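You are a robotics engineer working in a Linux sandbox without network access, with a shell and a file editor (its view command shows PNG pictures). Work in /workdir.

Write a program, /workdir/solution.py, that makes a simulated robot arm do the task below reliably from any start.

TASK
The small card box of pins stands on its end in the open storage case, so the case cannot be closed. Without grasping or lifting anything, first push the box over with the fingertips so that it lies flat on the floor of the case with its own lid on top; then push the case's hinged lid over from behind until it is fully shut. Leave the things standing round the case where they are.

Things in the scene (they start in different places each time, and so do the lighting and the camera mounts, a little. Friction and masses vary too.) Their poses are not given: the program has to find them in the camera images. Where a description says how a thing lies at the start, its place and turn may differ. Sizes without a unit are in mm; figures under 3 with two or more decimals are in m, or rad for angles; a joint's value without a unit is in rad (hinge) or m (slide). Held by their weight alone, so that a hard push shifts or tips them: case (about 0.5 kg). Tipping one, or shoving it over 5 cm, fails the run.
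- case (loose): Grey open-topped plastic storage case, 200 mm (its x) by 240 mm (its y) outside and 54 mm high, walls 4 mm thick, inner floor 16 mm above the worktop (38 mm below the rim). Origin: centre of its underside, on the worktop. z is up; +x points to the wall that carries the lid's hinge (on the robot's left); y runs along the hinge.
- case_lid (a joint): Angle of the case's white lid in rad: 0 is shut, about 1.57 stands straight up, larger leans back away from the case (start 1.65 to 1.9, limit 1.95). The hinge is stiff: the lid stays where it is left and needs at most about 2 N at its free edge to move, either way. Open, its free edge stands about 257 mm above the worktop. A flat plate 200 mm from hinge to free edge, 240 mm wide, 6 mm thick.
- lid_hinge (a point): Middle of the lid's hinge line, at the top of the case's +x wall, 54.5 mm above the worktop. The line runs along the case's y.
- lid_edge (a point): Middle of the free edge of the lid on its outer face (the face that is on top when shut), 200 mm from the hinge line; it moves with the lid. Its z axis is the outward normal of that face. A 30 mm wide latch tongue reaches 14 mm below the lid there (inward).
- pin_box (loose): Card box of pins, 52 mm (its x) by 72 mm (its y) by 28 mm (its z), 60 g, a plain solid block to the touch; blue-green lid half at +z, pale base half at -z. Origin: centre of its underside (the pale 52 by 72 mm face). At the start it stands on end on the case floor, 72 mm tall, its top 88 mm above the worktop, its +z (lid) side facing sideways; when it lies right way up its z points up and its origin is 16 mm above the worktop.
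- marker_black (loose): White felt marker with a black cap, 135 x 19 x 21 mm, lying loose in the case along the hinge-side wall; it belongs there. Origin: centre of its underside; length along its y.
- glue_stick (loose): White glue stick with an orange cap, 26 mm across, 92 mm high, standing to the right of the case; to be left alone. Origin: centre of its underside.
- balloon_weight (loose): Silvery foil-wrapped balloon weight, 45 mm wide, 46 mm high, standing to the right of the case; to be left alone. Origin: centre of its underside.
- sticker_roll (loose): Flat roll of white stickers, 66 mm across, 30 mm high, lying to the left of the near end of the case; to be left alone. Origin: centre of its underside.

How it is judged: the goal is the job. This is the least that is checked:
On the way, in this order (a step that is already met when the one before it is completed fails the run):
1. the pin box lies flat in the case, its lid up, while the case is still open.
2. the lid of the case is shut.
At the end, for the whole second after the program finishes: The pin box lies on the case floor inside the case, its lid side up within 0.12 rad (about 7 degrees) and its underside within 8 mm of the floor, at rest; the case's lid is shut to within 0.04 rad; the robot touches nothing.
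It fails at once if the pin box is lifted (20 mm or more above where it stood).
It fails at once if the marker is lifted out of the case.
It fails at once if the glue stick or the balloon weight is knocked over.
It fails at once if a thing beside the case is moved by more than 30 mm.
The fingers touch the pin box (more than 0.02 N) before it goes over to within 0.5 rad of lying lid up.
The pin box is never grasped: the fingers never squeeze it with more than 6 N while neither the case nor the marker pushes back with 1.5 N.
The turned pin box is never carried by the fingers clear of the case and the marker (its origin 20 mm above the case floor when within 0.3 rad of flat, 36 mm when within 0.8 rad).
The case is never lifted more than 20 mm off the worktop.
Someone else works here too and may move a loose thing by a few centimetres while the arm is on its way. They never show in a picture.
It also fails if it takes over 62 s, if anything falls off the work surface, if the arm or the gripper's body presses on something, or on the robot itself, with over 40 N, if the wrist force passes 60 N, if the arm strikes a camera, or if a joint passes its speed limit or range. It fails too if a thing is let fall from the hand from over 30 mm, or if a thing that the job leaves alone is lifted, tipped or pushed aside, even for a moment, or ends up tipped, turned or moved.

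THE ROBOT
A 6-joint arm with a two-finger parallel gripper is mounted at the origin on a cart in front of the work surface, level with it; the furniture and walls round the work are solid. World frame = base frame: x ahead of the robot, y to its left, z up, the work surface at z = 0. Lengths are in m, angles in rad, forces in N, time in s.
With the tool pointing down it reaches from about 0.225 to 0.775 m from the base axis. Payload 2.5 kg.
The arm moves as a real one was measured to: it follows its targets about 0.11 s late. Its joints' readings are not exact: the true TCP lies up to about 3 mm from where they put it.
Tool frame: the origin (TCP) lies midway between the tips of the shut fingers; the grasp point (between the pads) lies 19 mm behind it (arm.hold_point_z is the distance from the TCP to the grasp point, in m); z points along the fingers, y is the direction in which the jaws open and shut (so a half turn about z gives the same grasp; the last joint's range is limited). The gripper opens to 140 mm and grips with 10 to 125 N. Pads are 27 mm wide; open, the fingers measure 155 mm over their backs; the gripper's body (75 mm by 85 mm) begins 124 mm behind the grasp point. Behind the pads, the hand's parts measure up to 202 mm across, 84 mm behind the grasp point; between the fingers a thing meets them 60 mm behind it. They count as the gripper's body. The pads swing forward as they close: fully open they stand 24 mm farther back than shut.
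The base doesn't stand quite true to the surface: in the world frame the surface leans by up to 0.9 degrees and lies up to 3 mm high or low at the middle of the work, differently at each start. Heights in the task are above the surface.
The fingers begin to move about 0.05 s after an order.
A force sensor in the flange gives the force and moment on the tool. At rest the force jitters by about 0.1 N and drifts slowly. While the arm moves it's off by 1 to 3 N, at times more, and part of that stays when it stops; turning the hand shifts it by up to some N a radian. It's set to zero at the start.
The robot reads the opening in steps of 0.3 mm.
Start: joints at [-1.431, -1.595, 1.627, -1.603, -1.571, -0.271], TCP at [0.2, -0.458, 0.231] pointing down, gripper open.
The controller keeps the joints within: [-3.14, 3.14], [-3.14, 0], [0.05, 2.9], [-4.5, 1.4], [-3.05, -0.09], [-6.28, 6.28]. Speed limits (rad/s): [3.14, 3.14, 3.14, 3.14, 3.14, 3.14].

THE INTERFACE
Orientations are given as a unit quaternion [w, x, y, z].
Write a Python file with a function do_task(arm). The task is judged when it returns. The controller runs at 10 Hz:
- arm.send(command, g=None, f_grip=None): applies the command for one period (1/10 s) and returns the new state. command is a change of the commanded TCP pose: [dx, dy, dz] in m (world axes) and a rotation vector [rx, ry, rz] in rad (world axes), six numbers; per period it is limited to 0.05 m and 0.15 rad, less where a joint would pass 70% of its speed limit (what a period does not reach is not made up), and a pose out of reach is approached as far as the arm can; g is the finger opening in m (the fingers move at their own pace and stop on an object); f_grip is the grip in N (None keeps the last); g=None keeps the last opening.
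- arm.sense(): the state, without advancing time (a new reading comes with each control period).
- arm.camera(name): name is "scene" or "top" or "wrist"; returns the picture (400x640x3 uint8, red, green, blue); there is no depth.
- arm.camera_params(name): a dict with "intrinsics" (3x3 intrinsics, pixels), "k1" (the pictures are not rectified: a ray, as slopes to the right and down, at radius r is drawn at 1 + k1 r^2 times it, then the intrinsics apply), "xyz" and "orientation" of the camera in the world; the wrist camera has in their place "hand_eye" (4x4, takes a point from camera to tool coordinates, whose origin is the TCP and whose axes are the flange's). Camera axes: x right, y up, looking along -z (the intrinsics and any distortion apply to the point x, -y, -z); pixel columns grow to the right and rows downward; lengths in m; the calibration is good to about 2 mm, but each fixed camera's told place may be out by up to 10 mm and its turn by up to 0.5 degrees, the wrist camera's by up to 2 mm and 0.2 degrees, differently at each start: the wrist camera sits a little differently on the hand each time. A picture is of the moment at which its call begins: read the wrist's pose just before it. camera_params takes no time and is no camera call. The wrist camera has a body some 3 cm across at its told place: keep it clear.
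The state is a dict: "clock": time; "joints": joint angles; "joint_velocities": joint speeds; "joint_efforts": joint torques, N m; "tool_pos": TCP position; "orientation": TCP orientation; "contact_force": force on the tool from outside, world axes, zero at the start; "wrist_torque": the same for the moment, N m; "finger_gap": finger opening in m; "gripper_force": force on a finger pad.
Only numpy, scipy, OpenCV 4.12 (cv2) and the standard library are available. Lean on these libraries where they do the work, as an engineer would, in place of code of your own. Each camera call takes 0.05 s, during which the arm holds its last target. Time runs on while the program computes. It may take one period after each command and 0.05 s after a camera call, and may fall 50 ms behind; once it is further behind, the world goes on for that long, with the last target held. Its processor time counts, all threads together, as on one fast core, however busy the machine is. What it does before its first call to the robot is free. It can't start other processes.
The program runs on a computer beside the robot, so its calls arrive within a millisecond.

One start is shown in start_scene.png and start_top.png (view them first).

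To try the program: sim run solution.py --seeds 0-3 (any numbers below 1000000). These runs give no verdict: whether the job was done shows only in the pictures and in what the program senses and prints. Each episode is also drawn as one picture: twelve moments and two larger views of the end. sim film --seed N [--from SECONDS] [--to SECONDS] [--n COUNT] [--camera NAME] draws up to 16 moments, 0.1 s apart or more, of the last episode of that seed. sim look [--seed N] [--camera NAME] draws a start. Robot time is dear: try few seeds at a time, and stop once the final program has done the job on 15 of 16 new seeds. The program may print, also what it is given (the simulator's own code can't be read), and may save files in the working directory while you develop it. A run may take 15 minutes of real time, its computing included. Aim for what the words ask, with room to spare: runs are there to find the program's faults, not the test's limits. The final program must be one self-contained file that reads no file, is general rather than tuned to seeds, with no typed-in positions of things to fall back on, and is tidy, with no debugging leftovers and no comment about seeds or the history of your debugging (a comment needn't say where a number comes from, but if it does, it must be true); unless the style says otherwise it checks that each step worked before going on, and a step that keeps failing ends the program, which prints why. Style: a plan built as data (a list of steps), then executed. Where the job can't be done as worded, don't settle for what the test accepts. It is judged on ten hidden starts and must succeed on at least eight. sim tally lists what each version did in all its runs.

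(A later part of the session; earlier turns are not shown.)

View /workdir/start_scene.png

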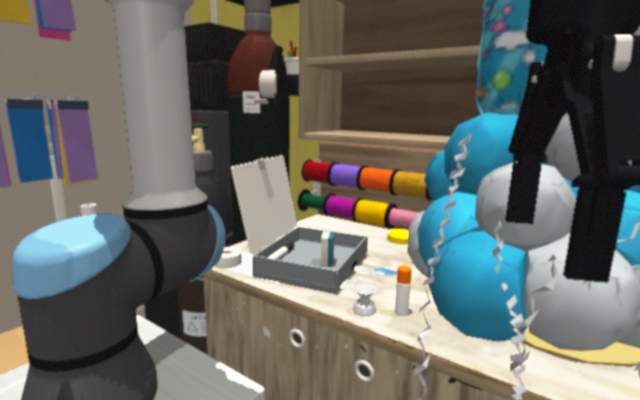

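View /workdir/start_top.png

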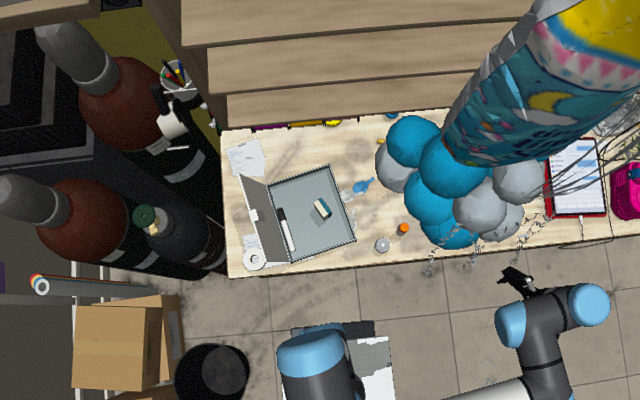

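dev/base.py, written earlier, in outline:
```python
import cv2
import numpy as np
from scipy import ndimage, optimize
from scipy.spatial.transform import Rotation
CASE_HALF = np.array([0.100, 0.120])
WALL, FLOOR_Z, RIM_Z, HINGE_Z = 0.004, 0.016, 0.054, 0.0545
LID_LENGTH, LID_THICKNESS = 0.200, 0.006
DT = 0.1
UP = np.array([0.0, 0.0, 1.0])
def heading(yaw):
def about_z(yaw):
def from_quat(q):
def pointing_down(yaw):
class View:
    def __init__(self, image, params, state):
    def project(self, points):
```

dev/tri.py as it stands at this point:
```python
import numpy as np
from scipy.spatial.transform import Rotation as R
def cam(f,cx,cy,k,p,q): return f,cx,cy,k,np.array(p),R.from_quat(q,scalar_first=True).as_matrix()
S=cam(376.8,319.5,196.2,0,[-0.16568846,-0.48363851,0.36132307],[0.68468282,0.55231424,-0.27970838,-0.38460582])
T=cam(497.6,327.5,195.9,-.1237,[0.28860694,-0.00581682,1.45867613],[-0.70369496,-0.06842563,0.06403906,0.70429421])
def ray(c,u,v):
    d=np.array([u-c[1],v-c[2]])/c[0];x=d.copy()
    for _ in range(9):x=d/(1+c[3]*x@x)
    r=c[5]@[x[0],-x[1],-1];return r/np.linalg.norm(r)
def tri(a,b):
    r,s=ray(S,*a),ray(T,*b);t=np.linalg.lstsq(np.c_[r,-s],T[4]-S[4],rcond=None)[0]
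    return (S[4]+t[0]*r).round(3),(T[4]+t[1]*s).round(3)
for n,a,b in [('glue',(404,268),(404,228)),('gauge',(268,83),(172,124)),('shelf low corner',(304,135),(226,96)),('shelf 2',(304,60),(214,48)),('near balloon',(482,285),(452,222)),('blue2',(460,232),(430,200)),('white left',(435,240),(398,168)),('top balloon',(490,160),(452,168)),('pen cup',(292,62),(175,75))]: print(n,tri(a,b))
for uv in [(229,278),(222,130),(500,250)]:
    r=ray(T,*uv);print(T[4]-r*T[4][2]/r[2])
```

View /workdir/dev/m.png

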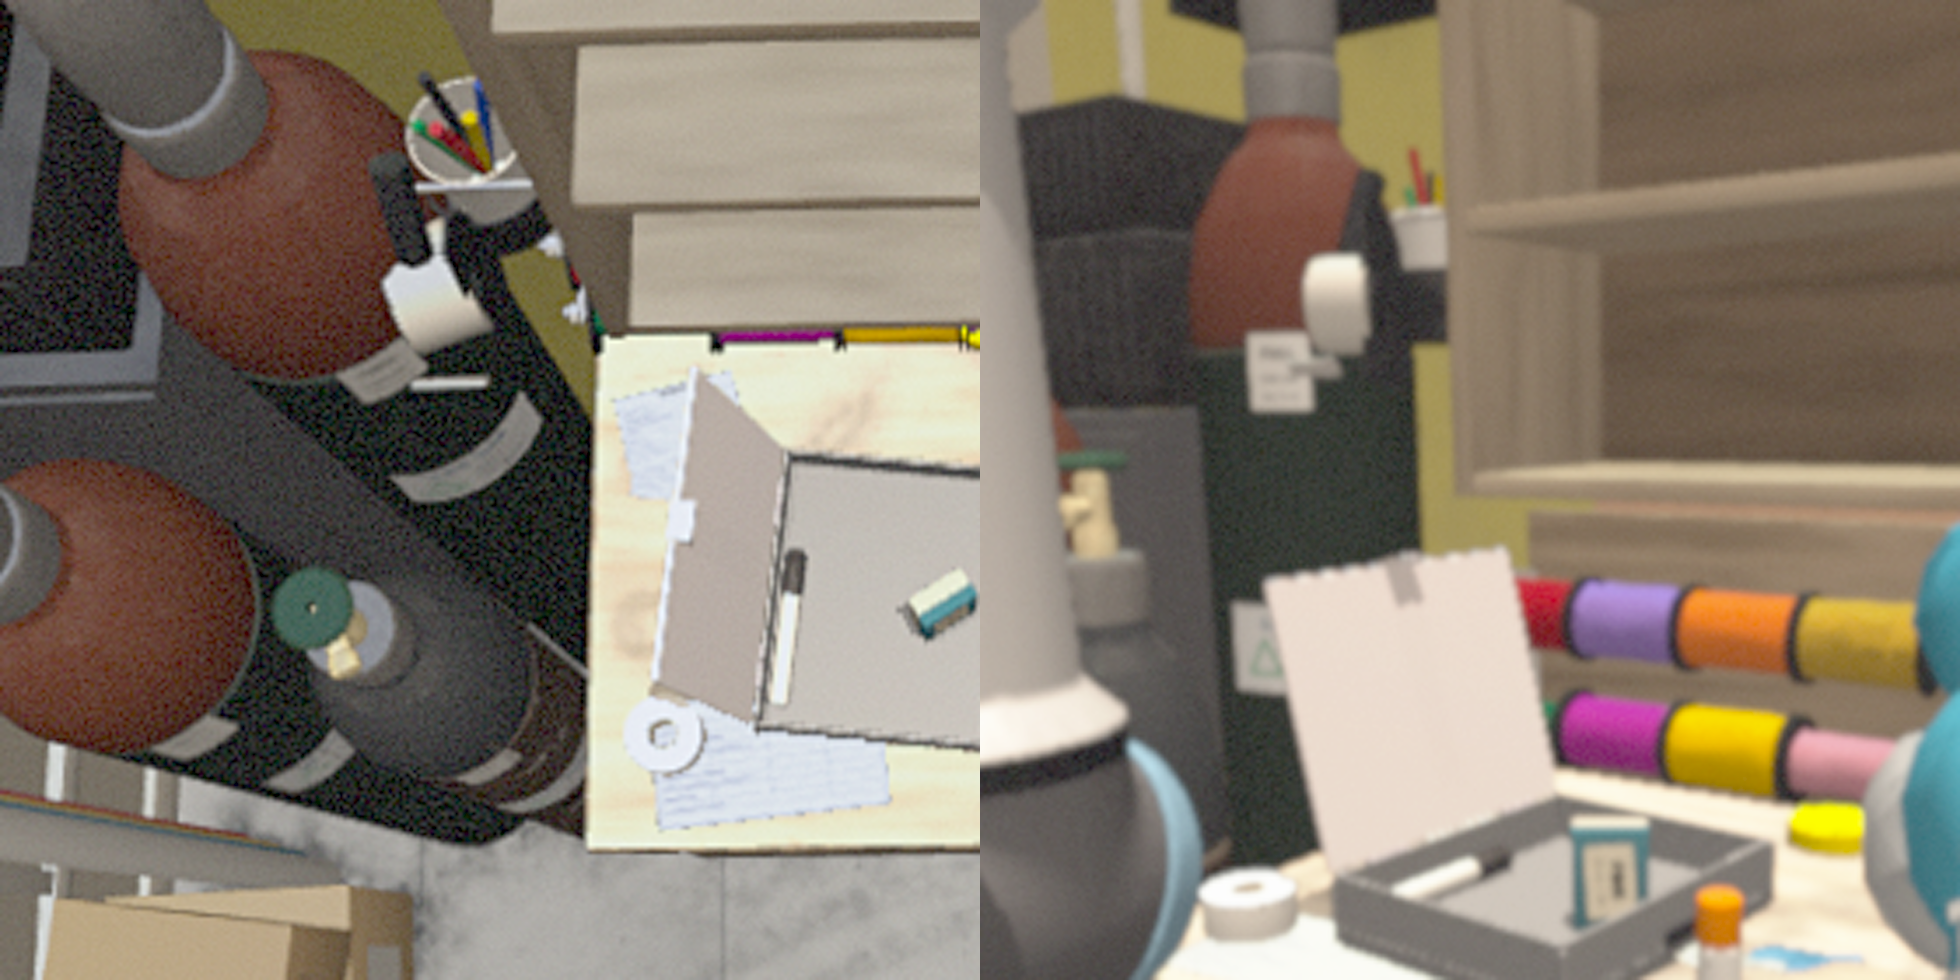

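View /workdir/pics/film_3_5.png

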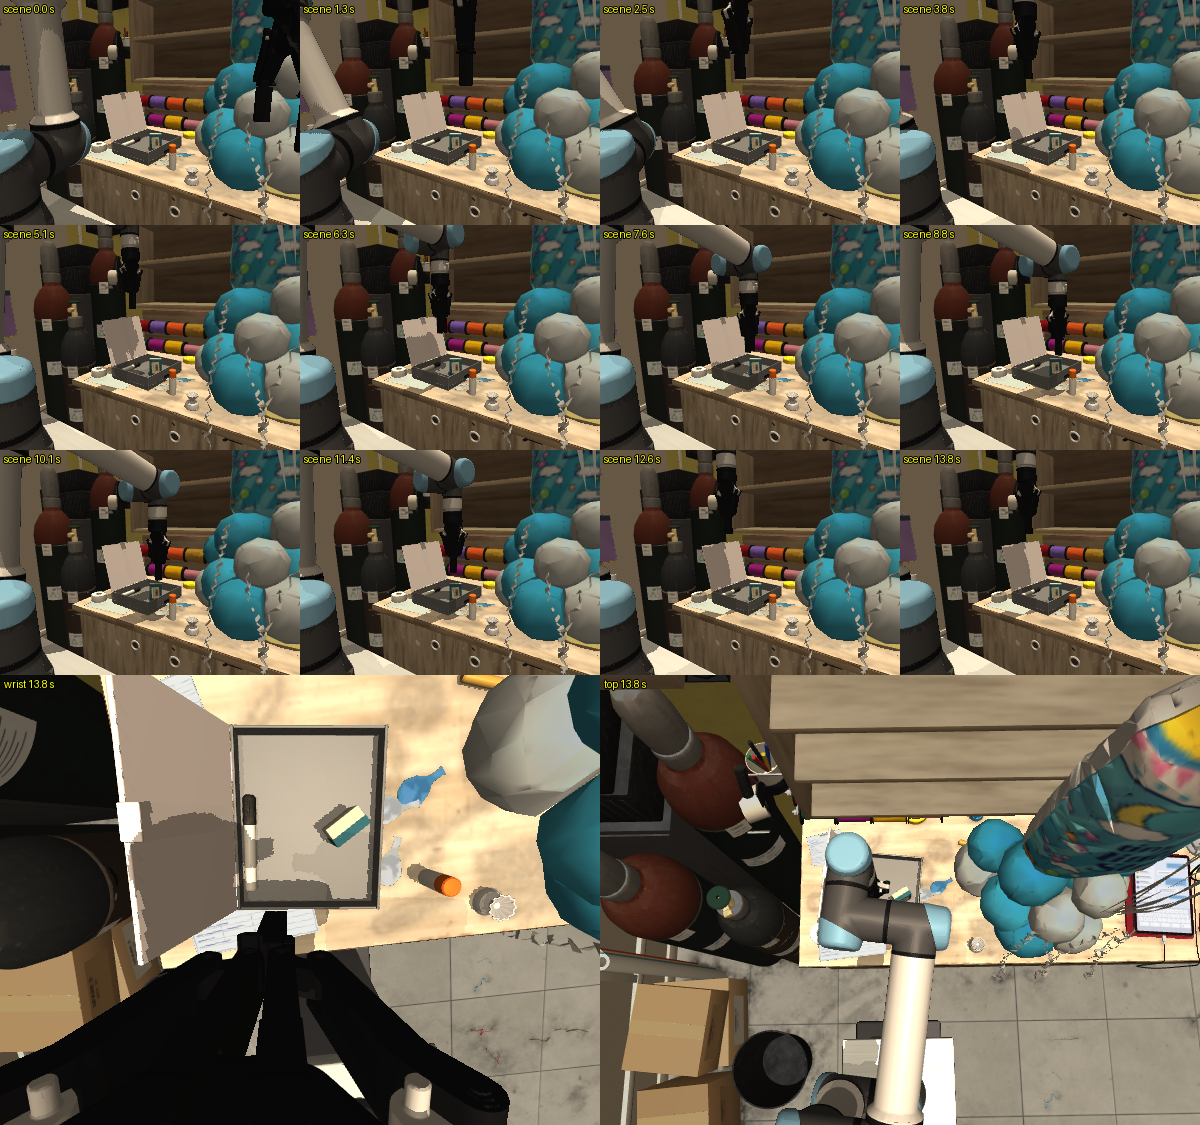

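```bash
cd /workdir/dev; cat > tri.py <<'E'
from base import *
import pickle
r=pickle.load(open('data/p_0.556_0.030.pk','rb'))
T=View(*r[0][1:]);S=View(*r[1][1:])
def tri(a,b):
    a=np.array(a)/3.5+[60,20];b=(np.array(b)-[980,0])/3.5+[150,0]
    s=optimize.least_squares(lambda p:np.r_[T.project(p)-a,S.project(p)-b],[.6,.2,.3]);return s.x.round(3),s.fun.round(1)
for n,a,b in [('tape',(437,303),(1337,303)),('blade r',(487,382),(1340,372)),('blade l',(413,385),(1295,365)),('shelf',(632,325),(1475,480)),('valve',(312,607),(1090,460)),('lidfar',(697,370),(1507,548)),('lidnear',(653,688),(1265,580)),('cylneck',(195,110),(1292,120))]:print(n,tri(a,b))
E
python3 tri.py
python3 -c "
import pickle,glob,cv2,numpy as np
o=[]
for f,cs in zip(sorted(glob.glob('data/p_*')),[[(322,110),(325,150),(325,178),(350,158)],[(300,100),(295,138),(290,160),(360,135)]]):
    w=[r[1] for r in pickle.load(open(f,'rb')) if r[0]=='wrist']
    row=[]
    for i,(u,v) in zip((0,1,2,5),cs):
        row.append(cv2.resize(w[i][v-45:v+45,u-45:u+45,::-1],None,fx=5,fy=5,interpolation=cv2.INTER_NEAREST))
    o.append(np.hstack(row));u,v=cs[2];print(w[2][v-40:v+40:4,u].tolist())
cv2.imwrite('m.png',np.vstack(o))"
```

View /workdir/dev/m.png

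```text
tape (array([0.675, 0.3  , 0.442]), array([-1.1,  1.1,  2. , -0.2]))
blade r (array([0.643, 0.278, 0.387]), array([-0. ,  0. ,  0.1, -0. ]))
blade l (array([0.641, 0.326, 0.394]), array([ 0.2, -0.2, -0.3,  0. ]))
shelf (array([0.712, 0.199, 0.299]), array([-0.5,  0.4,  0.7, -0.1]))
valve (array([0.506, 0.414, 0.324]), array([-0.2,  0.3,  0.4, -0. ]))
lidfar (array([0.695, 0.159, 0.247]), array([-0.2,  0.2,  0.3, -0. ]))
lidnear (array([0.458, 0.188, 0.248]), array([ 0.4, -0.4, -0.5,  0. ]))
cylneck (array([0.735, 0.396, 0.603]), array([-0.7,  0.6,  1.4, -0.1]))
[[125, 115, 109], [125, 116, 108], [124, 114, 107], [123, 113, 107], [123, 113, 105], [125, 111, 90], [45, 65, 67], [36, 65, 69], [35, 65, 68], [34, 63, 67], [68, 79, 75], [142, 127, 105], [141, 126, 106], [141, 127, 105], [140, 125, 104], [138, 124, 102], [98, 89, 81], [89, 82, 78], [89, 81, 77], [88, 81, 77]]
[[192, 183, 172], [192, 182, 171], [188, 180, 169], [44, 53, 54], [35, 73, 79], [63, 124, 132], [61, 122, 130], [60, 121, 129], [61, 121, 128], [55, 117, 124], [199, 199, 170], [242, 236, 206], [241, 234, 204], [242, 234, 204], [242, 233, 203], [242, 232, 200], [242, 231, 200], [231, 216, 181], [185, 175, 164], [188, 177, 167]]
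```

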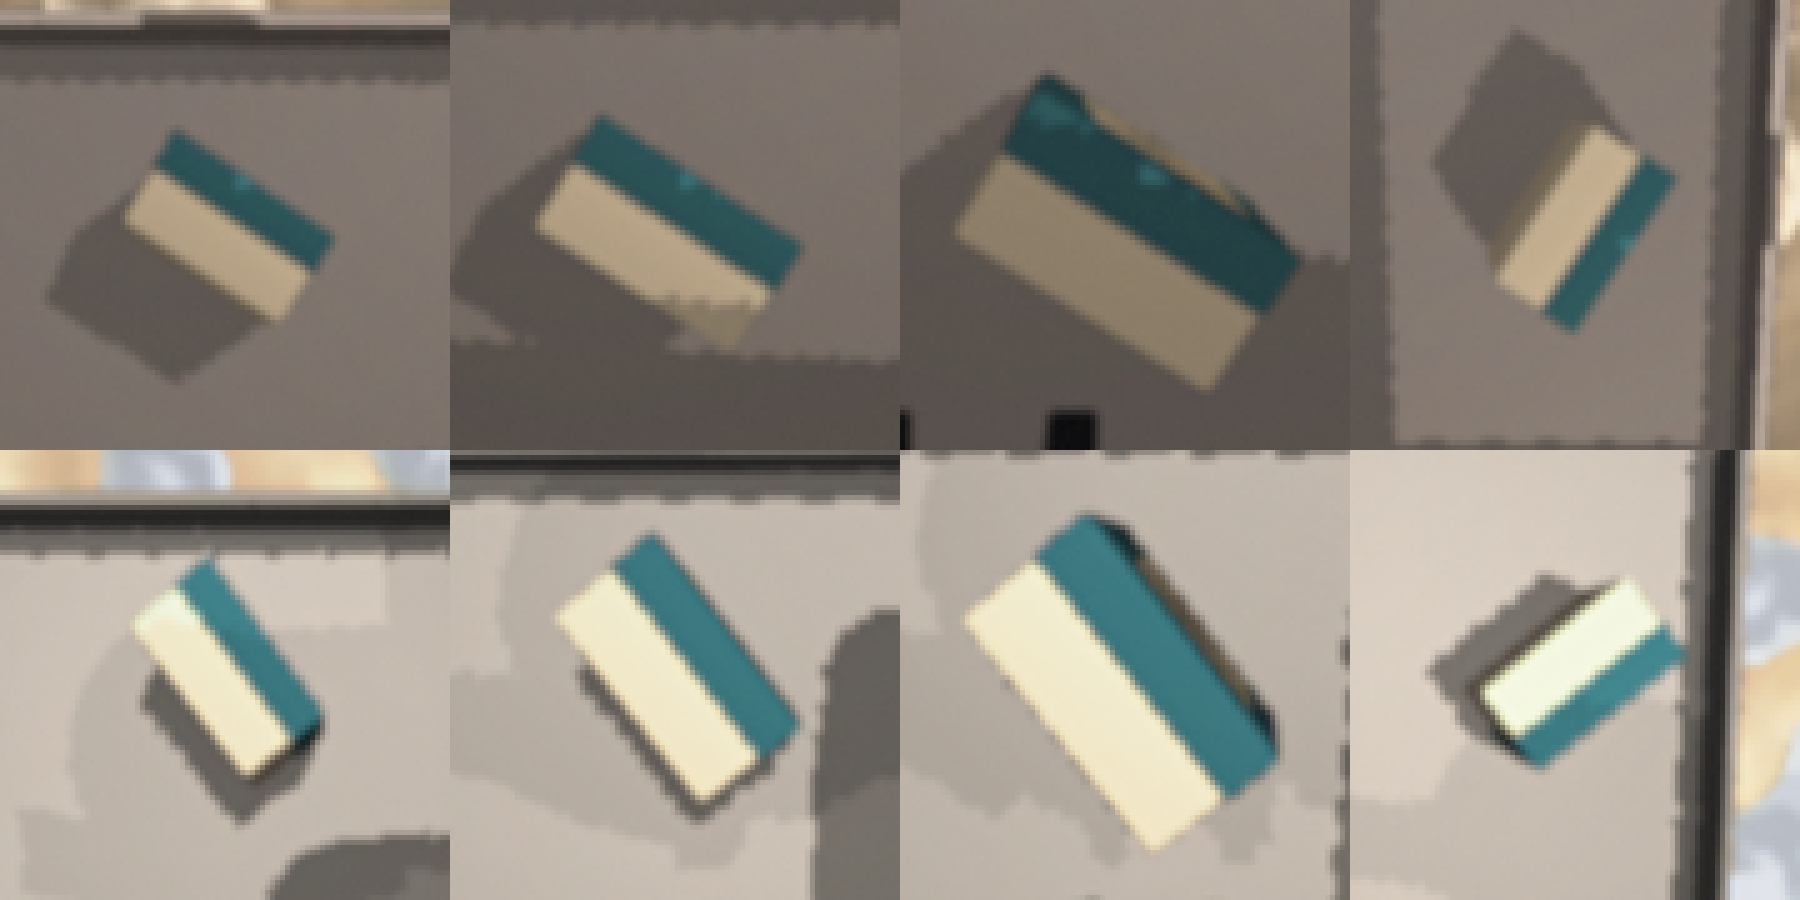

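```bash
cd /workdir; cat > solution.py <<'E'
"""Push the pin box over inside the storage case, then push the case's lid shut.

The top camera finds the case roughly; everything that is touched is then measured
with the wrist camera. PLAN, at the end, lists the steps and do_task executes it.
Lengths are in m, angles in rad, forces in N.
"""
from collections import Counter
from dataclasses import dataclass, replace
from typing import Callable, Optional

import cv2
import numpy as np
from scipy import ndimage, optimize
from scipy.spatial.transform import Rotation

# Sizes of the things.
CASE_HALF = np.array([0.100, 0.120])
WALL, FLOOR_Z, RIM_Z, HINGE_Z = 0.004, 0.016, 0.054, 0.0545
LID_LENGTH, LID_THICKNESS, LID_LIMIT = 0.200, 0.006, 1.95
BOX_WIDTH, BOX_LENGTH, BOX_DEPTH, PALE_DEPTH = 0.052, 0.072, 0.028, 0.016
MARKER_HALF, MARKER_Z, CAP_LENGTH = np.array([0.0095, 0.0675]), 0.028, 0.040

# The robot.
PERIOD, TIME_LIMIT = 0.1, 60.0
TIP_HALF = np.array([0.0135, 0.0075])  # the shut fingertips, along tool x and y
TURN_RATE = 0.9
WORK_CENTRE, WORK_RADIUS = (0.5, 0.0), 0.275  # the ground in reach ahead of the arm
SWING_RADIUS = 0.33  # swinging this close to the base clears the balloons

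# The motions.
TRAVEL_Z = 0.305  # fingertips above the open lid
HOVER_Z = 0.112  # fingertips above the standing box
LEAN = 0.2  # the hand leans towards the base, away from the shelves
LEAN_BEHIND_LID = 0.45  # and more on the left, where the fittings stand closer
STANDOFF = 0.014  # gap between fingers and box before a push
PUSH_GAP = 0.010  # fingers a little apart keep the box from swivelling
ROOM_NEEDED, ROOM_WANTED = 0.006, 0.014  # round the place where the box will land
LID_RADIUS = 0.175  # distance from the hinge at which the fingertips push
SEATING_FORCE = 5.0

UP = np.array([0.0, 0.0, 1.0])
QUARTER = np.pi / 2


class StepFailed(Exception):
    """A step did not do what it should; the message says why."""


def require(condition, reason):
    if not condition:
        raise StepFailed(reason)


# ---------------------------------------------------------------- geometry

def heading(yaw):
    return np.array([np.cos(yaw), np.sin(yaw), 0.0])


def wrap(angle):
    return (angle + np.pi) % (2 * np.pi) - np.pi


def at_height(point, z):
    return np.array([point[0], point[1], z])


def rectangle(half, z=0.0):
    return np.array([[1, 1, 1], [-1, 1, 1], [-1, -1, 1], [1, -1, 1]]) * [*half, z]


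def sides(corners):
    """The sides of a closed polygon, as pairs of points."""
    return np.stack([corners, np.roll(corners, -1, axis=0)], axis=1)


def gap_between(first, second):
    """Separation of two rectangles in plan view; negative if they overlap."""
    axes = np.vstack([np.diff(shape[:3, :2], axis=0) for shape in (first, second)])
    axes /= np.linalg.norm(axes, axis=1, keepdims=True)
    a, b = first[:, :2] @ axes.T, second[:, :2] @ axes.T
    return np.maximum(a.min(0) - b.max(0), b.min(0) - a.max(0)).max()


@dataclass(frozen=True)
class Frame:
    """A place and a turn on the worktop."""
    x: float
    y: float
    yaw: float

    @property
    def origin(self):
        return np.array([self.x, self.y, 0.0])

    @property
    def axes(self):
        return np.array([heading(self.yaw), heading(self.yaw + QUARTER), UP])

    def to_world(self, points):
        return np.asarray(points) @ self.axes + self.origin

    def to_local(self, points):
        return (points - self.origin) @ self.axes.T

    def moved(self, dx, dy, turn=0.0):
        return replace(self, x=self.x + dx, y=self.y + dy, yaw=self.yaw + turn)


@dataclass(frozen=True)
class Box(Frame):
    """The pin box. The origin is under the lower edge of its pale face, and x is the
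    way it has to fall. It turns about that edge from tilt 0 (upright) to QUARTER (flat)."""
    tilt: float = 0.0
    width: float = BOX_WIDTH
    height: float = BOX_LENGTH

    def corners(self, start=0.0, stop=BOX_DEPTH):
        """Corners of the slab between two depths from the pale face: [depth, side, end]."""
        depth, side, along = np.meshgrid(
            [start, stop], [-self.width / 2, self.width / 2], [0, self.height], indexing="ij")
        sin, cos = np.sin(self.tilt), np.cos(self.tilt)
        return self.to_world(np.stack(
            [along * sin - depth * cos, side, FLOOR_Z + along * cos + depth * sin], axis=-1))

    def upper_end(self, depth):
        """Outline of the upright box's top, from the pale face to the given depth."""
        return self.corners(0.0, depth)[[0, 0, 1, 1], [0, 1, 1, 0], 1]

    def ground(self, start, stop):
        """The strip of floor as wide as the box between two values of its x."""
        half = ((stop - start) / 2, self.width / 2)
        return self.to_world(rectangle(half) + [(start + stop) / 2, 0, 0])


def lid_point(angle, radius, side=0.0, outward=0.0):
    """A point on the lid in case coordinates; outward counts from its inner face."""
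    sin, cos = np.sin(angle), np.cos(angle)
    return np.array([CASE_HALF[0] - radius * cos + outward * sin, side,
                     HINGE_Z + radius * sin + outward * cos])


def hand_rotation(pose):
    """Orientation for a hand pose (x, y, z, yaw, lean): fingers down, the camera's side
    towards yaw, the wrist leaning towards the base."""
    x, y, _, yaw, lean = pose
    down = Rotation.from_matrix(np.column_stack([heading(yaw), heading(yaw - QUARTER), -UP]))
    return Rotation.from_rotvec(lean * heading(np.arctan2(y, x) - QUARTER)) * down


def hand_pose(point, yaw, lean=LEAN):
    return np.array([*point, wrap(yaw), lean])


# ---------------------------------------------------------------- vision

class View:
    """A picture together with the pose of the camera that took it."""

    def __init__(self, image, params, state):
        self.log = np.log(cv2.GaussianBlur(image.astype(np.float32), (0, 0), 0.7) + 10)
        self.gradients = np.gradient(self.log, axis=(1, 0))
        self.intrinsics, self.k1 = np.asarray(params["intrinsics"]), params["k1"]
        self.clear = np.ones(image.shape[:2], np.float32)
        if "hand_eye" in params:
            tool = Rotation.from_quat(np.roll(state["orientation"], -1)).as_matrix()
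            mount = np.asarray(params["hand_eye"])
            self.axes, self.eye = tool @ mount[:3, :3], tool @ mount[:3, 3] + state["tool_pos"]
            hand = np.vstack([rectangle(TIP_HALF + 0.003), rectangle((0.025, 0.085), -0.125)])
            self.clear[self.region(hand @ tool.T + state["tool_pos"])] = 0
        else:
            self.axes = Rotation.from_quat(np.roll(params["orientation"], -1)).as_matrix()
            self.eye = np.asarray(params["xyz"])
        self.clear[[0, -1], :] = self.clear[:, [0, -1]] = 0

    def project(self, points):
        local = (points - self.eye) @ self.axes
        slope = local[..., :2] * [1, -1] / np.maximum(-local[..., 2:], 1e-3)
        slope *= 1 + self.k1 * np.minimum((slope ** 2).sum(-1, keepdims=True), 2.0)
        return slope @ self.intrinsics[:2, :2].T + self.intrinsics[:2, 2]

    def region(self, points):
        """Mask of the pixels covered by the convex hull of the points."""
        hull = cv2.convexHull(self.project(points).round().astype(np.int32))
        return cv2.fillConvexPoly(np.zeros(self.clear.shape, np.uint8), hull, 1) > 0

    def colours(self, grid):
        """Log colours at a two-dimensional array of points."""
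        return sample(self.log, self.project(grid))

    def edge_strength(self, segments):
        """How clearly the picture shows an edge along each segment, from 0 to 1."""
        pixels = self.project(np.linspace(segments[:, 0], segments[:, 1], 40, axis=1)[:, 2:-2])
        along = np.gradient(pixels, axis=1)
        along /= np.linalg.norm(along, axis=-1, keepdims=True) + 1e-9
        du, dv = (sample(gradient, pixels) for gradient in self.gradients)
        across = du * along[..., 1:] - dv * along[..., :1]
        strength = saturate(np.abs(ndimage.uniform_filter1d(across, 5, axis=1)).max(-1))
        seen = sample(self.clear, pixels)
        return (strength * seen).sum(1) / np.maximum(seen.sum(1), 6)


def sample(image, pixels):
    return cv2.remap(image, pixels.astype(np.float32), None, cv2.INTER_LINEAR,
                     borderMode=cv2.BORDER_REPLICATE)


def saturate(contrast):
    return contrast / (contrast + 0.08)


def level_grid(xs, ys, z):
    return np.stack(np.broadcast_arrays(xs[:, None], ys[None, :], z), axis=-1)


def snap_to_edges(view, frame, segments_of):
    """Shift and turn a frame slightly so that its model edges lie on the picture's."""
    best = optimize.minimize(
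        lambda change: -view.edge_strength(segments_of(frame.moved(*change))).mean(),
        np.zeros(3), method="Nelder-Mead",
        options={"initial_simplex": np.vstack([np.zeros(3), np.diag([0.0015, 0.0015, 0.02])]),
                 "xatol": 5e-4, "fatol": 1e-3, "maxfev": 90})
    return frame.moved(*best.x), -best.fun


def find_case(view, centre, reach, yaws, cell):
    """Find the case's rim within reach of centre, trying the given turns."""
    ticks = np.arange(-reach - 0.13, reach + 0.13, cell)
    grid = level_grid(ticks, ticks, RIM_Z)
    searched = np.hypot(grid[..., 0], grid[..., 1]) < reach
    half = np.round((CASE_HALF - WALL / 2) / cell).astype(int)
    candidates = []
    for yaw in yaws:
        world = Frame(*centre[:2], yaw).to_world(grid)
        plan_view = view.colours(world)
        score = searched.astype(np.float32)
        for axis in (0, 1):
            step = ndimage.uniform_filter1d(np.gradient(plan_view, axis=axis), 7, axis=1 - axis)
            line = ndimage.uniform_filter1d(
                saturate(np.abs(step).max(-1)), 2 * half[1 - axis], axis=1 - axis)
            line = (line + ndimage.maximum_filter1d(line, 3, axis=axis)) / 2
            score *= np.roll(line, half[axis], axis) * np.roll(line, -half[axis], axis)
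        best = np.unravel_index(score.argmax(), score.shape)
        candidates.append((score[best] ** 0.25, *world[best][:2], yaw))
    score, *place = max(candidates)
    require(score > 0.35, "the case is not to be seen")
    rim = np.vstack([sides(rectangle(CASE_HALF - inset, RIM_Z)) for inset in (0, WALL)])
    return snap_to_edges(view, Frame(*place), lambda case: case.to_world(rim))[0]


def find_lid_angle(view, case, lowest):
    """The angle at which the lid's free edge and both side edges fit the picture best."""
    def fit(angle):
        outline = [lid_point(angle, radius, side * CASE_HALF[1]) for radius, side in
                   ((0, -1), (LID_LENGTH, -1), (LID_LENGTH, 1), (0, 1))]
        far, free, near = view.edge_strength(sides(case.to_world(outline))[:3])
        return (far + 0.1) * free * (near + 0.1)

    return max(np.arange(lowest, LID_LIMIT + 0.02, 0.006), key=fit)


def find_marker(view, case):
    """Outline of the marker: a bright bar that ends in a dark one."""
    cell = 0.002
    ticks = np.arange(-0.15, 0.15, cell)
    grid = level_grid(ticks, ticks, MARKER_Z)
    cap_cells, body_cells = int(CAP_LENGTH / cell), int((2 * MARKER_HALF[1] - CAP_LENGTH) / cell)
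    candidates = []
    for turn in np.arange(-0.48, 0.5, 0.04):
        world = case.moved(0, 0, turn).to_world(grid)
        inside = (np.abs(case.to_local(world)[..., :2]) < CASE_HALF - MARKER_HALF).all(-1)
        grey = view.colours(world)[..., 1]
        body, cap = (ndimage.uniform_filter(grey, (7, n)) for n in (body_cells, cap_cells))
        ridge = body - np.maximum(np.roll(body, 8, 0), np.roll(body, -8, 0))
        for end in (1, -1):
            score = (np.roll(body + ridge, end * (cap_cells // 2), 1)
                     - np.roll(cap, -end * (body_cells // 2), 1)) * inside
            best = np.unravel_index(score.argmax(), score.shape)
            candidates.append((score[best], *world[best][:2], case.yaw + turn))
    score, *place = max(candidates)
    require(score > 0.6, "the marker is not to be seen")
    return Frame(*place).to_world(rectangle(MARKER_HALF, MARKER_Z))


def teal_outline(view, case):
    """Convex hull of the blue-green pixels in the case, or None if there are none."""
    inner = CASE_HALF - WALL
    inside = view.region(case.to_world(
        np.vstack([rectangle(inner, RIM_Z), rectangle(inner, FLOOR_Z + BOX_LENGTH)])))
    chroma = np.diff(view.log, axis=-1)
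    green, blue = np.moveaxis(chroma - np.median(chroma[inside], axis=0), -1, 0)
    teal = inside & (view.clear > 0) & (green > 0.24) & (blue > -0.06) & (blue < 0.42 * green)
    teal = ndimage.binary_opening(teal, np.ones((2, 2)))
    if teal.sum() < 60:
        return None
    labels, _ = ndimage.label(ndimage.binary_dilation(teal, iterations=2))
    rows, columns = np.nonzero(teal & (labels == np.bincount(labels[teal]).argmax()))
    return cv2.convexHull(np.column_stack([columns, rows]).astype(np.float32))[:, 0]


COMPASS = np.array([heading(a)[:2] for a in np.linspace(0, 2 * np.pi, 32, endpoint=False)]).T


def outline_misfit(view, outline, box):
    """How far, in pixels all round, the visible faces of the box's lid pass the outline."""
    corners = box.corners(PALE_DEPTH)
    faces = np.array([corners.take(end, axis).reshape(4, 3) for axis in range(3) for end in (0, 1)])
    middles = faces.mean(1)
    visible = ((middles - middles.mean(0)) * (view.eye - middles)).sum(1) > 0
    pixels = view.project(faces[visible].reshape(-1, 3))
    return (pixels @ COMPASS).max(0) - (outline @ COMPASS).max(0) - 0.5


def fit_outline(view, outline, box, tilts=False):
    """Fit the box's place, turn and perhaps tilt to the outline. Returns (rms misfit, box)."""
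    def changed(change):
        return replace(box.moved(*change[:3]), tilt=box.tilt - np.abs(change[3:]).sum())

    fit = optimize.least_squares(
        lambda change: outline_misfit(view, outline, changed(change)),
        [0, 0, 0, 0.3] if tilts else [0, 0, 0], method="lm", ftol=1e-2, max_nfev=50)
    return np.sqrt(np.mean(fit.fun ** 2)), changed(fit.x)


def orient_upright_box(view, box):
    """Decide on which side of the blue-green strip the pale half is, and refine the pose."""
    def top_edges(b):
        return np.vstack([sides(b.upper_end(BOX_DEPTH)), sides(b.upper_end(PALE_DEPTH))])

    strip = level_grid(np.linspace(-PALE_DEPTH + 0.003, -0.003, 6),
                       np.linspace(-0.02, 0.02, 12), FLOOR_Z + box.height)
    rated = []
    for guess in (box, box.moved(*-(BOX_DEPTH + PALE_DEPTH) * heading(box.yaw)[:2], np.pi)):
        guess, edges = snap_to_edges(view, guess, top_edges)
        _, green, blue = np.median(view.colours(guess.to_world(strip)), axis=(0, 1))
        rated.append((edges + 2 * (green - blue) + 0.2 * green, guess))
    (worse, _), (better, box) = sorted(rated, key=lambda pair: pair[0])
    require(better - worse > 0.05, "cannot tell which way the box faces")
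    return box


def find_box(view, case):
    """Find the box: on its end, on its long side, or lid up (flat or propped)."""
    outline = teal_outline(view, case)
    require(outline is not None, "the box is not to be seen in the case")
    fits = []
    for yaw in np.arange(6) * np.pi / 3:
        on_end = Box(case.x, case.y, yaw)
        on_side = replace(on_end, width=BOX_LENGTH, height=BOX_WIDTH)
        fits += [fit_outline(view, outline, guess)
                 for guess in (on_end, on_side, replace(on_end, tilt=QUARTER))]
    misfit, box = min(fits, key=lambda fit: fit[0])
    if box.tilt > 0:
        reverse = box.moved(*box.height * heading(box.yaw)[:2], np.pi)
        propped = min((fit_outline(view, outline, guess, tilts=True) for guess in (box, reverse)),
                      key=lambda fit: fit[0])
        if propped[0] < misfit - 0.4:
            misfit, box = propped
    require(misfit < 4.0, "the blue-green patch in the case is not shaped like the box")
    return box if box.tilt > 0 else orient_upright_box(view, box)


# ---------------------------------------------------------------- motion

class Robot:
    """Force-guarded moves between hand poses (x, y, z, yaw, lean)."""

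    def __init__(self, arm):
        self.arm = arm
        state = arm.sense()
        tool_x = Rotation.from_quat(np.roll(state["orientation"], -1)).apply([1, 0, 0])
        self.pose = hand_pose(state["tool_pos"], np.arctan2(tool_x[1], tool_x[0]), 0.0)
        self.opening = 0.0

    def look(self, camera="wrist"):
        state, params = self.arm.sense(), self.arm.camera_params(camera)
        return View(self.arm.camera(camera), params, state)

    def force(self):
        return np.array(self.arm.sense()["contact_force"])

    def command(self, pose):
        """Spend one period on the way to a nearby pose."""
        turn = (hand_rotation(pose) * hand_rotation(self.pose).inv()).as_rotvec()
        self.arm.send(np.r_[pose[:3] - self.pose[:3], turn], g=self.opening, f_grip=20)
        self.pose = pose

    def settle(self):
        """Wait for the arm, and make up whatever the controller's limits cut off."""
        for _ in range(4):
            for _ in range(3):
                self.command(self.pose)
            state = self.arm.sense()
            shift = self.pose[:3] - state["tool_pos"]
            actual = Rotation.from_quat(np.roll(state["orientation"], -1))
            turn = (hand_rotation(self.pose) * actual.inv()).as_rotvec()
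            if np.linalg.norm(shift) < 0.001 and np.linalg.norm(turn) < 0.005:
                return
            self.arm.send(np.r_[shift, turn])
        raise StepFailed("the arm does not reach its target")

    def move(self, *poses, speed=0.2, limit=15.0, settle=True):
        """Pass through the poses, easing in and out; back off if the force passes limit."""
        path = np.array([self.pose, *poses])
        legs = np.diff(path, axis=0)
        times = np.r_[0, np.cumsum(1e-6 + np.maximum(
            np.linalg.norm(legs[:, :3], axis=1) / speed,
            np.hypot(legs[:, 3], 2 * legs[:, 4]) / TURN_RATE))]
        count = max(int(np.ceil(times[-1] / PERIOD)), 3)
        clock = times[-1] * (1 - np.cos(np.linspace(0, np.pi, count + 1))) / 2
        points = np.column_stack([np.interp(clock, times, column) for column in path.T])
        zero = self.force()
        for index in range(1, count + 1):
            self.command(points[index])
            force = np.linalg.norm(self.force() - zero)
            sensor_shift = 8.0 * np.abs(points[index] - points[0])[3:].sum()
            if force > limit + sensor_shift:
                for point in points[:index][::-1][:4]:
                    self.command(point)
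                raise StepFailed(f"the hand met something ({force:.0f} N)")
        if settle:
            self.settle()

    def raised(self, z):
        """The present pose, lifted to at least the given height."""
        return np.r_[self.pose[:2], max(z, self.pose[2]), self.pose[3:]]

    def press_down(self, lowest):
        """Creep down to a firm stop and let go. Returns the stop's height, or None."""
        zero, stop = self.force(), None
        while stop is None and self.pose[2] > lowest:
            self.command(self.pose - [0, 0, 0.0006, 0, 0])
            if (self.force() - zero)[2] > SEATING_FORCE:
                stop = self.arm.sense()["tool_pos"][2]
        self.command(self.pose + [0, 0, 0.004, 0, 0])
        self.settle()
        return stop


# ---------------------------------------------------------------- the steps

@dataclass
class Job:
    """The robot and what has been measured so far."""
    robot: Robot
    case: Optional[Frame] = None
    box: Optional[Box] = None
    marker: Optional[np.ndarray] = None
    lid_angle: Optional[float] = None


def locate_case(job):
    yaws = QUARTER + np.arange(-0.6, 0.61, 0.04)
    job.case = find_case(job.robot.look("top"), WORK_CENTRE, WORK_RADIUS, yaws, cell=0.004)


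def survey_pose(case):
    """From here the wrist camera sees the whole case beyond the fingertips."""
    return hand_pose(case.to_world([0.0, 0.11, TRAVEL_Z]), case.yaw - QUARTER)


def swing_to_case(job):
    start, goal = job.robot.pose, survey_pose(job.case)
    first, last = (np.arctan2(pose[1], pose[0]) for pose in (start, goal))
    arc = []
    for share in np.linspace(0.25, 0.8, 6):
        point = SWING_RADIUS * heading(first + share * (last - first)) + TRAVEL_Z * UP
        arc.append(hand_pose(point, start[3] + share * (goal[3] - start[3]), 0.0))
    job.robot.move(*arc, goal)


def survey_case(job):
    """Go to the survey pose and measure the case and its lid. Returns the view."""
    robot, goal = job.robot, survey_pose(job.case)
    if np.abs(robot.pose - goal).max() > 0.01:
        robot.move(robot.raised(HOVER_Z), goal)
    view = robot.look()
    yaws = job.case.yaw + np.arange(-0.3, 0.31, 0.025)
    job.case = find_case(view, job.case.origin, 0.09, yaws, cell=0.002)
    inside_shows = teal_outline(view, job.case) is not None
    job.lid_angle = find_lid_angle(view, job.case, lowest=0.7 if inside_shows else 0.0)
    return view


def survey_contents(job):
    view = survey_case(job)
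    job.box = find_box(view, job.case)
    job.marker = find_marker(view, job.case)


def box_not_flat(job):
    return job.box.tilt < QUARTER - 0.1


def room_round(job, outline):
    """Distance from an outline on the case floor to the nearest wall or to the marker."""
    to_walls = CASE_HALF - WALL - np.abs(job.case.to_local(outline)[:, :2])
    return min(to_walls.min(), gap_between(outline, job.marker))


def landing_room(job, box):
    return room_round(job, box.ground(box.height / 4, box.height))


def box_lacks_room(job):
    return job.box.tilt == 0 and landing_room(job, job.box) < ROOM_NEEDED


def choose_slide(job):
    """The shortest slide, backwards or sideways, that leaves the box room to fall.
    Returns the fingertips' starting frame and the distance that the box has to go."""
    box, reach = job.box, STANDOFF + TIP_HALF[0]
    starts = [Frame(*box.to_world([x, y, 0])[:2], box.yaw + turn) for x, y, turn in (
        (reach, 0, np.pi),
        (-BOX_DEPTH / 2, -box.width / 2 - reach, QUARTER),
        (-BOX_DEPTH / 2, box.width / 2 + reach, -QUARTER))]
    starts = [s for s in starts if room_round(job, s.to_world(rectangle(TIP_HALF))) > 0.004]
    for distance in np.arange(0.004, 0.07, 0.002):
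        for start in starts:
            slid = box.moved(*distance * heading(start.yaw)[:2])
            if (landing_room(job, slid) > ROOM_WANTED
                    and room_round(job, slid.ground(-BOX_DEPTH, 0)) > 0.004):
                return start, distance
    raise StepFailed("there is no room for the box to fall and no way to make some")


def descend_beside_box(job, pose):
    """Bring the fingertips down to pose, making sure that the box has not been moved."""
    for z, speed, limit in ((HOVER_Z, 0.2, 15.0), (pose[2], 0.05, 6.0)):
        job.robot.move(np.r_[at_height(pose, z), pose[3:]], speed=speed, limit=limit)
        before, job.box = job.box, find_box(job.robot.look(), job.case)
        shift = np.linalg.norm(job.box.corners() - before.corners(), axis=-1).max()
        require(shift < 0.009, f"the box is {1000 * shift:.0f} mm from where it was")


def make_room(job):
    """Slide the upright box by pushing at its foot."""
    robot = job.robot
    start, distance = choose_slide(job)
    low, travel = FLOOR_Z + 0.012, STANDOFF + distance
    robot.opening = 0.0
    descend_beside_box(job, hand_pose(start.to_world([0, 0, low]), start.yaw))
    robot.move(hand_pose(start.to_world([travel, 0, low]), start.yaw), speed=0.03, limit=6.0)
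    robot.move(*(hand_pose(start.to_world([travel - 0.01, 0, z]), start.yaw)
                 for z in (low, HOVER_Z)), speed=0.1)


def check_room(job):
    job.box = find_box(job.robot.look(), job.case)
    require(not box_lacks_room(job), "the box still has no room to fall")


def pushing_pose(box, advance, below_top):
    """The fingertips' leading side, advanced from where the upright box's lid face is."""
    point = [advance - BOX_DEPTH - TIP_HALF[0], 0, FLOOR_Z + box.height - below_top]
    return hand_pose(box.to_world(point), box.yaw)


def line_up(job):
    require(job.box.tilt == 0, "the box is propped on something")
    job.robot.opening = PUSH_GAP
    descend_beside_box(job, pushing_pose(job.box, -STANDOFF, 0.017))


def push_box_over(job):
    """Push high on the lid face, rising as that face does so that the box tips, not slides."""
    robot = job.robot
    stroke = np.array([pushing_pose(job.box, *point) for point in (
        (-0.005, 0.017), (0.008, 0.009), (0.020, 0.006), (0.036, 0.006))])
    stroke[:, 3] = robot.pose[3] + wrap(stroke[:, 3] - robot.pose[3])
    robot.move(*stroke, speed=0.025, limit=8.0)
    robot.opening = 0.0
    robot.move(np.r_[at_height(stroke[0], HOVER_Z), stroke[0, 3:]], speed=0.1)


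def check_box_flat(job):
    job.box = find_box(job.robot.look(), job.case)
    require(not box_not_flat(job), "the box does not lie flat with its lid up")


def closing_pose(case, angle):
    """The hand pose whose fingertips touch the outer face of the lid at the given angle."""
    upright = min(angle, QUARTER)
    contact = lid_point(upright, LID_RADIUS, 0.02, LID_THICKNESS)
    contact[0] += LID_LENGTH * np.sin(angle - upright)  # leaning back, its edge is met first
    lean = np.interp(angle, [0.4, QUARTER], [LEAN, LEAN_BEHIND_LID])
    pose = hand_pose(case.to_world(contact), case.yaw + np.pi, lean)
    normal = np.sin(upright) * heading(case.yaw) + np.cos(upright) * UP
    pose[:3] -= normal * (hand_rotation(pose).apply(rectangle(TIP_HALF)) @ normal).min()
    return pose


def reach_behind_lid(job):
    behind = closing_pose(job.case, job.lid_angle + 0.12)
    job.robot.move(np.r_[at_height(behind, TRAVEL_Z), behind[3:]])
    job.robot.move(behind, speed=0.07, limit=6.0)


def push_lid_shut(job):
    """Follow the lid's arc until it is nearly shut, then press it on to the rim."""
    robot = job.robot
    robot.move(*(closing_pose(job.case, angle)
                 for angle in np.linspace(job.lid_angle + 0.12, 0.06, 40)), speed=0.06, limit=10.0)
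    shut_z = closing_pose(job.case, 0.0)[2]
    stop_z = robot.press_down(lowest=shut_z - 0.012)
    require(stop_z is not None, "the fingertips did not feel the lid meet the rim")
    require(stop_z < shut_z + 0.008, "the lid stopped above the rim")


def check_lid_shut(job):
    survey_case(job)
    require(job.lid_angle < 0.15, f"the lid stands open by {job.lid_angle:.2f} rad")


# ---------------------------------------------------------------- the plan

@dataclass(frozen=True)
class Step:
    name: str
    act: Callable  # raises StepFailed if what it sees or feels on the way is wrong
    check: Optional[Callable] = None  # a further look at the result
    only_if: Optional[Callable] = None
    retry_from: Optional[str] = None  # the step to go back to; by default this one
    tries: int = 3


PLAN = [
    Step("locate the case", locate_case),
    Step("swing to the case", swing_to_case),
    Step("survey the contents", survey_contents),
    Step("make room for the box", make_room, check_room,
         only_if=box_lacks_room, retry_from="survey the contents"),
    Step("line up with the box", line_up,
         only_if=box_not_flat, retry_from="survey the contents"),
    Step("push the box over", push_box_over, check_box_flat,
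         only_if=box_not_flat, retry_from="survey the contents"),
    Step("survey the lid", survey_case),
    Step("reach behind the lid", reach_behind_lid, retry_from="survey the lid"),
    Step("push the lid shut", push_lid_shut, check_lid_shut, retry_from="survey the lid"),
]


def do_task(arm):
    job = Job(Robot(arm))
    names = [step.name for step in PLAN]
    failures = Counter()
    index = 0
    while index < len(PLAN):
        step = PLAN[index]
        try:
            if step.only_if is None or step.only_if(job):
                step.act(job)
                if step.check:
                    step.check(job)
            index += 1
        except StepFailed as reason:
            failures[step.name] += 1
            if failures[step.name] == step.tries or arm.sense()["clock"] > TIME_LIMIT:
                print(f"Stopped: could not {step.name}: {reason}.")
                return
            print(f"Trying again to {step.name}: {reason}.")
            index = names.index(step.retry_from or step.name)
    print("Done: the box lies flat with its lid up and the case is shut.")
E
cat > dev/tail.py <<'E'

import pickle, time
_do = do_task
class _Rec:
    def __init__(s, arm): s.a=arm; s.pics=[]; s.states=[]; s.tag=''
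    def sense(s): return s.a.sense()
    def camera_params(s,n): return s.a.camera_params(n)
    def camera(s,n):
        st=s.a.sense(); im=s.a.camera(n); s.pics.append((n,im,s.a.camera_params(n),st,s.tag)); return im
    def send(s,*a,**k):
        st=s.a.send(*a,**k); s.states.append((s.tag,st)); return st
def do_task(arm):
    r=_Rec(arm); G=globals()
    def spy(name,fmt):
        f=G[name]
        def g(*a,**k):
            o=f(*a,**k); print(f"  {arm.sense()['clock']:.1f} {r.tag}:",fmt(o,*a)); return o
        G[name]=g
    spy('find_case',lambda o,*a:f"case {o.x:.4f} {o.y:.4f} {o.yaw:.3f}")
    spy('find_lid_angle',lambda o,*a:f"lid {o:.3f}")
    spy('find_box',lambda o,*a:f"box {o.x:.4f} {o.y:.4f} yaw {wrap(o.yaw):.3f} tilt {o.tilt:.2f} h {o.height} mid {o.to_world([.036,0,0])[:2].round(4)}")
    pd=Robot.press_down
    def pd2(s,lowest):
        o=pd(s,lowest); print('  stop-expected mm',None if o is None else round(1e3*(o-lowest-.012),1)); return o
    Robot.press_down=pd2
    def w(f):
        if f is None: return None
        def g(job):
            r.tag=f.__name__; f(job)
            if f.__name__ in('survey_contents','check_box_flat','check_room'): print('  room mm',round(1e3*landing_room(job,job.box),1),'marker',job.case.to_local(job.marker.mean(0)).round(3))
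        return g
    PLAN[:]=[replace(s,act=w(s.act),check=w(s.check)) for s in PLAN]
    try: _do(r)
    finally:
        r.tag='end'; r.camera('scene'); r.camera('top')
        pickle.dump((r.pics,r.states),open(f'/workdir/dev/data/r_{SEED}.pk','wb'))
E
cat > dev/run.sh <<'E'
#!/bin/bash
cd /workdir
for s in "$@"; do (cat solution.py; echo "SEED='$s$TAG'"; echo "$EXTRA"; cat dev/tail.py) > dev/rec.py; sim run dev/rec.py --seeds $s; done
E
chmod +x dev/run.sh
cat > dev/t2.py <<'E'
import sys;sys.path.insert(0,'/workdir')
from solution import *
import pickle,glob,time
for f in sorted(glob.glob('/workdir/dev/data/p_*')):
    r=pickle.load(open(f,'rb'));T=View(*r[0][1:]);c=find_case(T,WORK_CENTRE,WORK_RADIUS,QUARTER+np.arange(-.6,.61,.04),.004);print(c,find_lid_angle(T,c,.7))
    W=[View(*x[1:]) for x in r if x[0]=='wrist']
    for i in (5,0,1,2):
        v=W[i];t=time.process_time()
        if i!=2:c=find_case(v,c.origin,.09,c.yaw+np.arange(-.3,.31,.025),.002);print(np.round([c.x,c.y,c.yaw,find_lid_angle(v,c,.7)],4),c.to_local(find_marker(v,c).mean(0)).round(3),time.process_time()-t)
        t=time.process_time();b=find_box(v,c);print('   ',np.round([b.x,b.y,wrap(b.yaw),b.tilt,b.height],4),time.process_time()-t)
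E
python3 dev/t2.py
```

```text
Frame(x=np.float64(0.5177701549866106), y=np.float64(0.0037902784570549917), yaw=np.float64(1.3666171722236977)) 1.882000000000001
[0.5197 0.0101 1.3651 1.936 ] [ 0.082 -0.004  0.028] 0.30897244700000015
    [ 0.4962 -0.0137  0.8101  0.      0.072 ] 0.10331918200000012
[0.5212 0.0126 1.3734 1.336 ] [ 0.084 -0.004  0.028] 0.301570629
    [ 0.4983 -0.0104  0.8121  0.      0.072 ] 0.08899260200000025
[0.5224 0.0146 1.3666 1.048 ] [0.083 0.037 0.028] 0.31165094999999976
    [ 0.4987 -0.0111  0.8042  0.      0.072 ] 0.0874818209999999
    [ 0.4984 -0.0112  0.809   0.      0.072 ] 0.09015066499999991
Frame(x=np.float64(0.5532233073070542), y=np.float64(0.02891023784998217), yaw=np.float64(1.4541744492595952)) 1.4260000000000006
[0.569  0.0298 1.467  1.798 ] [0.083 0.029 0.028] 0.30933450800000006
    [ 0.5704 -0.0103  0.5325  0.      0.072 ] 0.10279211799999999
[0.5677 0.03   1.4521 1.342 ] [0.084 0.028 0.028] 0.30312855900000013
    [ 0.5689 -0.0092  0.5307  0.      0.072 ] 0.10129100699999993
[0.5684 0.0303 1.45   1.12  ] [0.084 0.048 0.028] 0.3073639639999999
    [ 0.5692 -0.0106  0.5331  0.      0.072 ] 0.09421136899999993
    [ 0.5686 -0.011   0.5445  0.      0.072 ] 0.1039155599999999
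```

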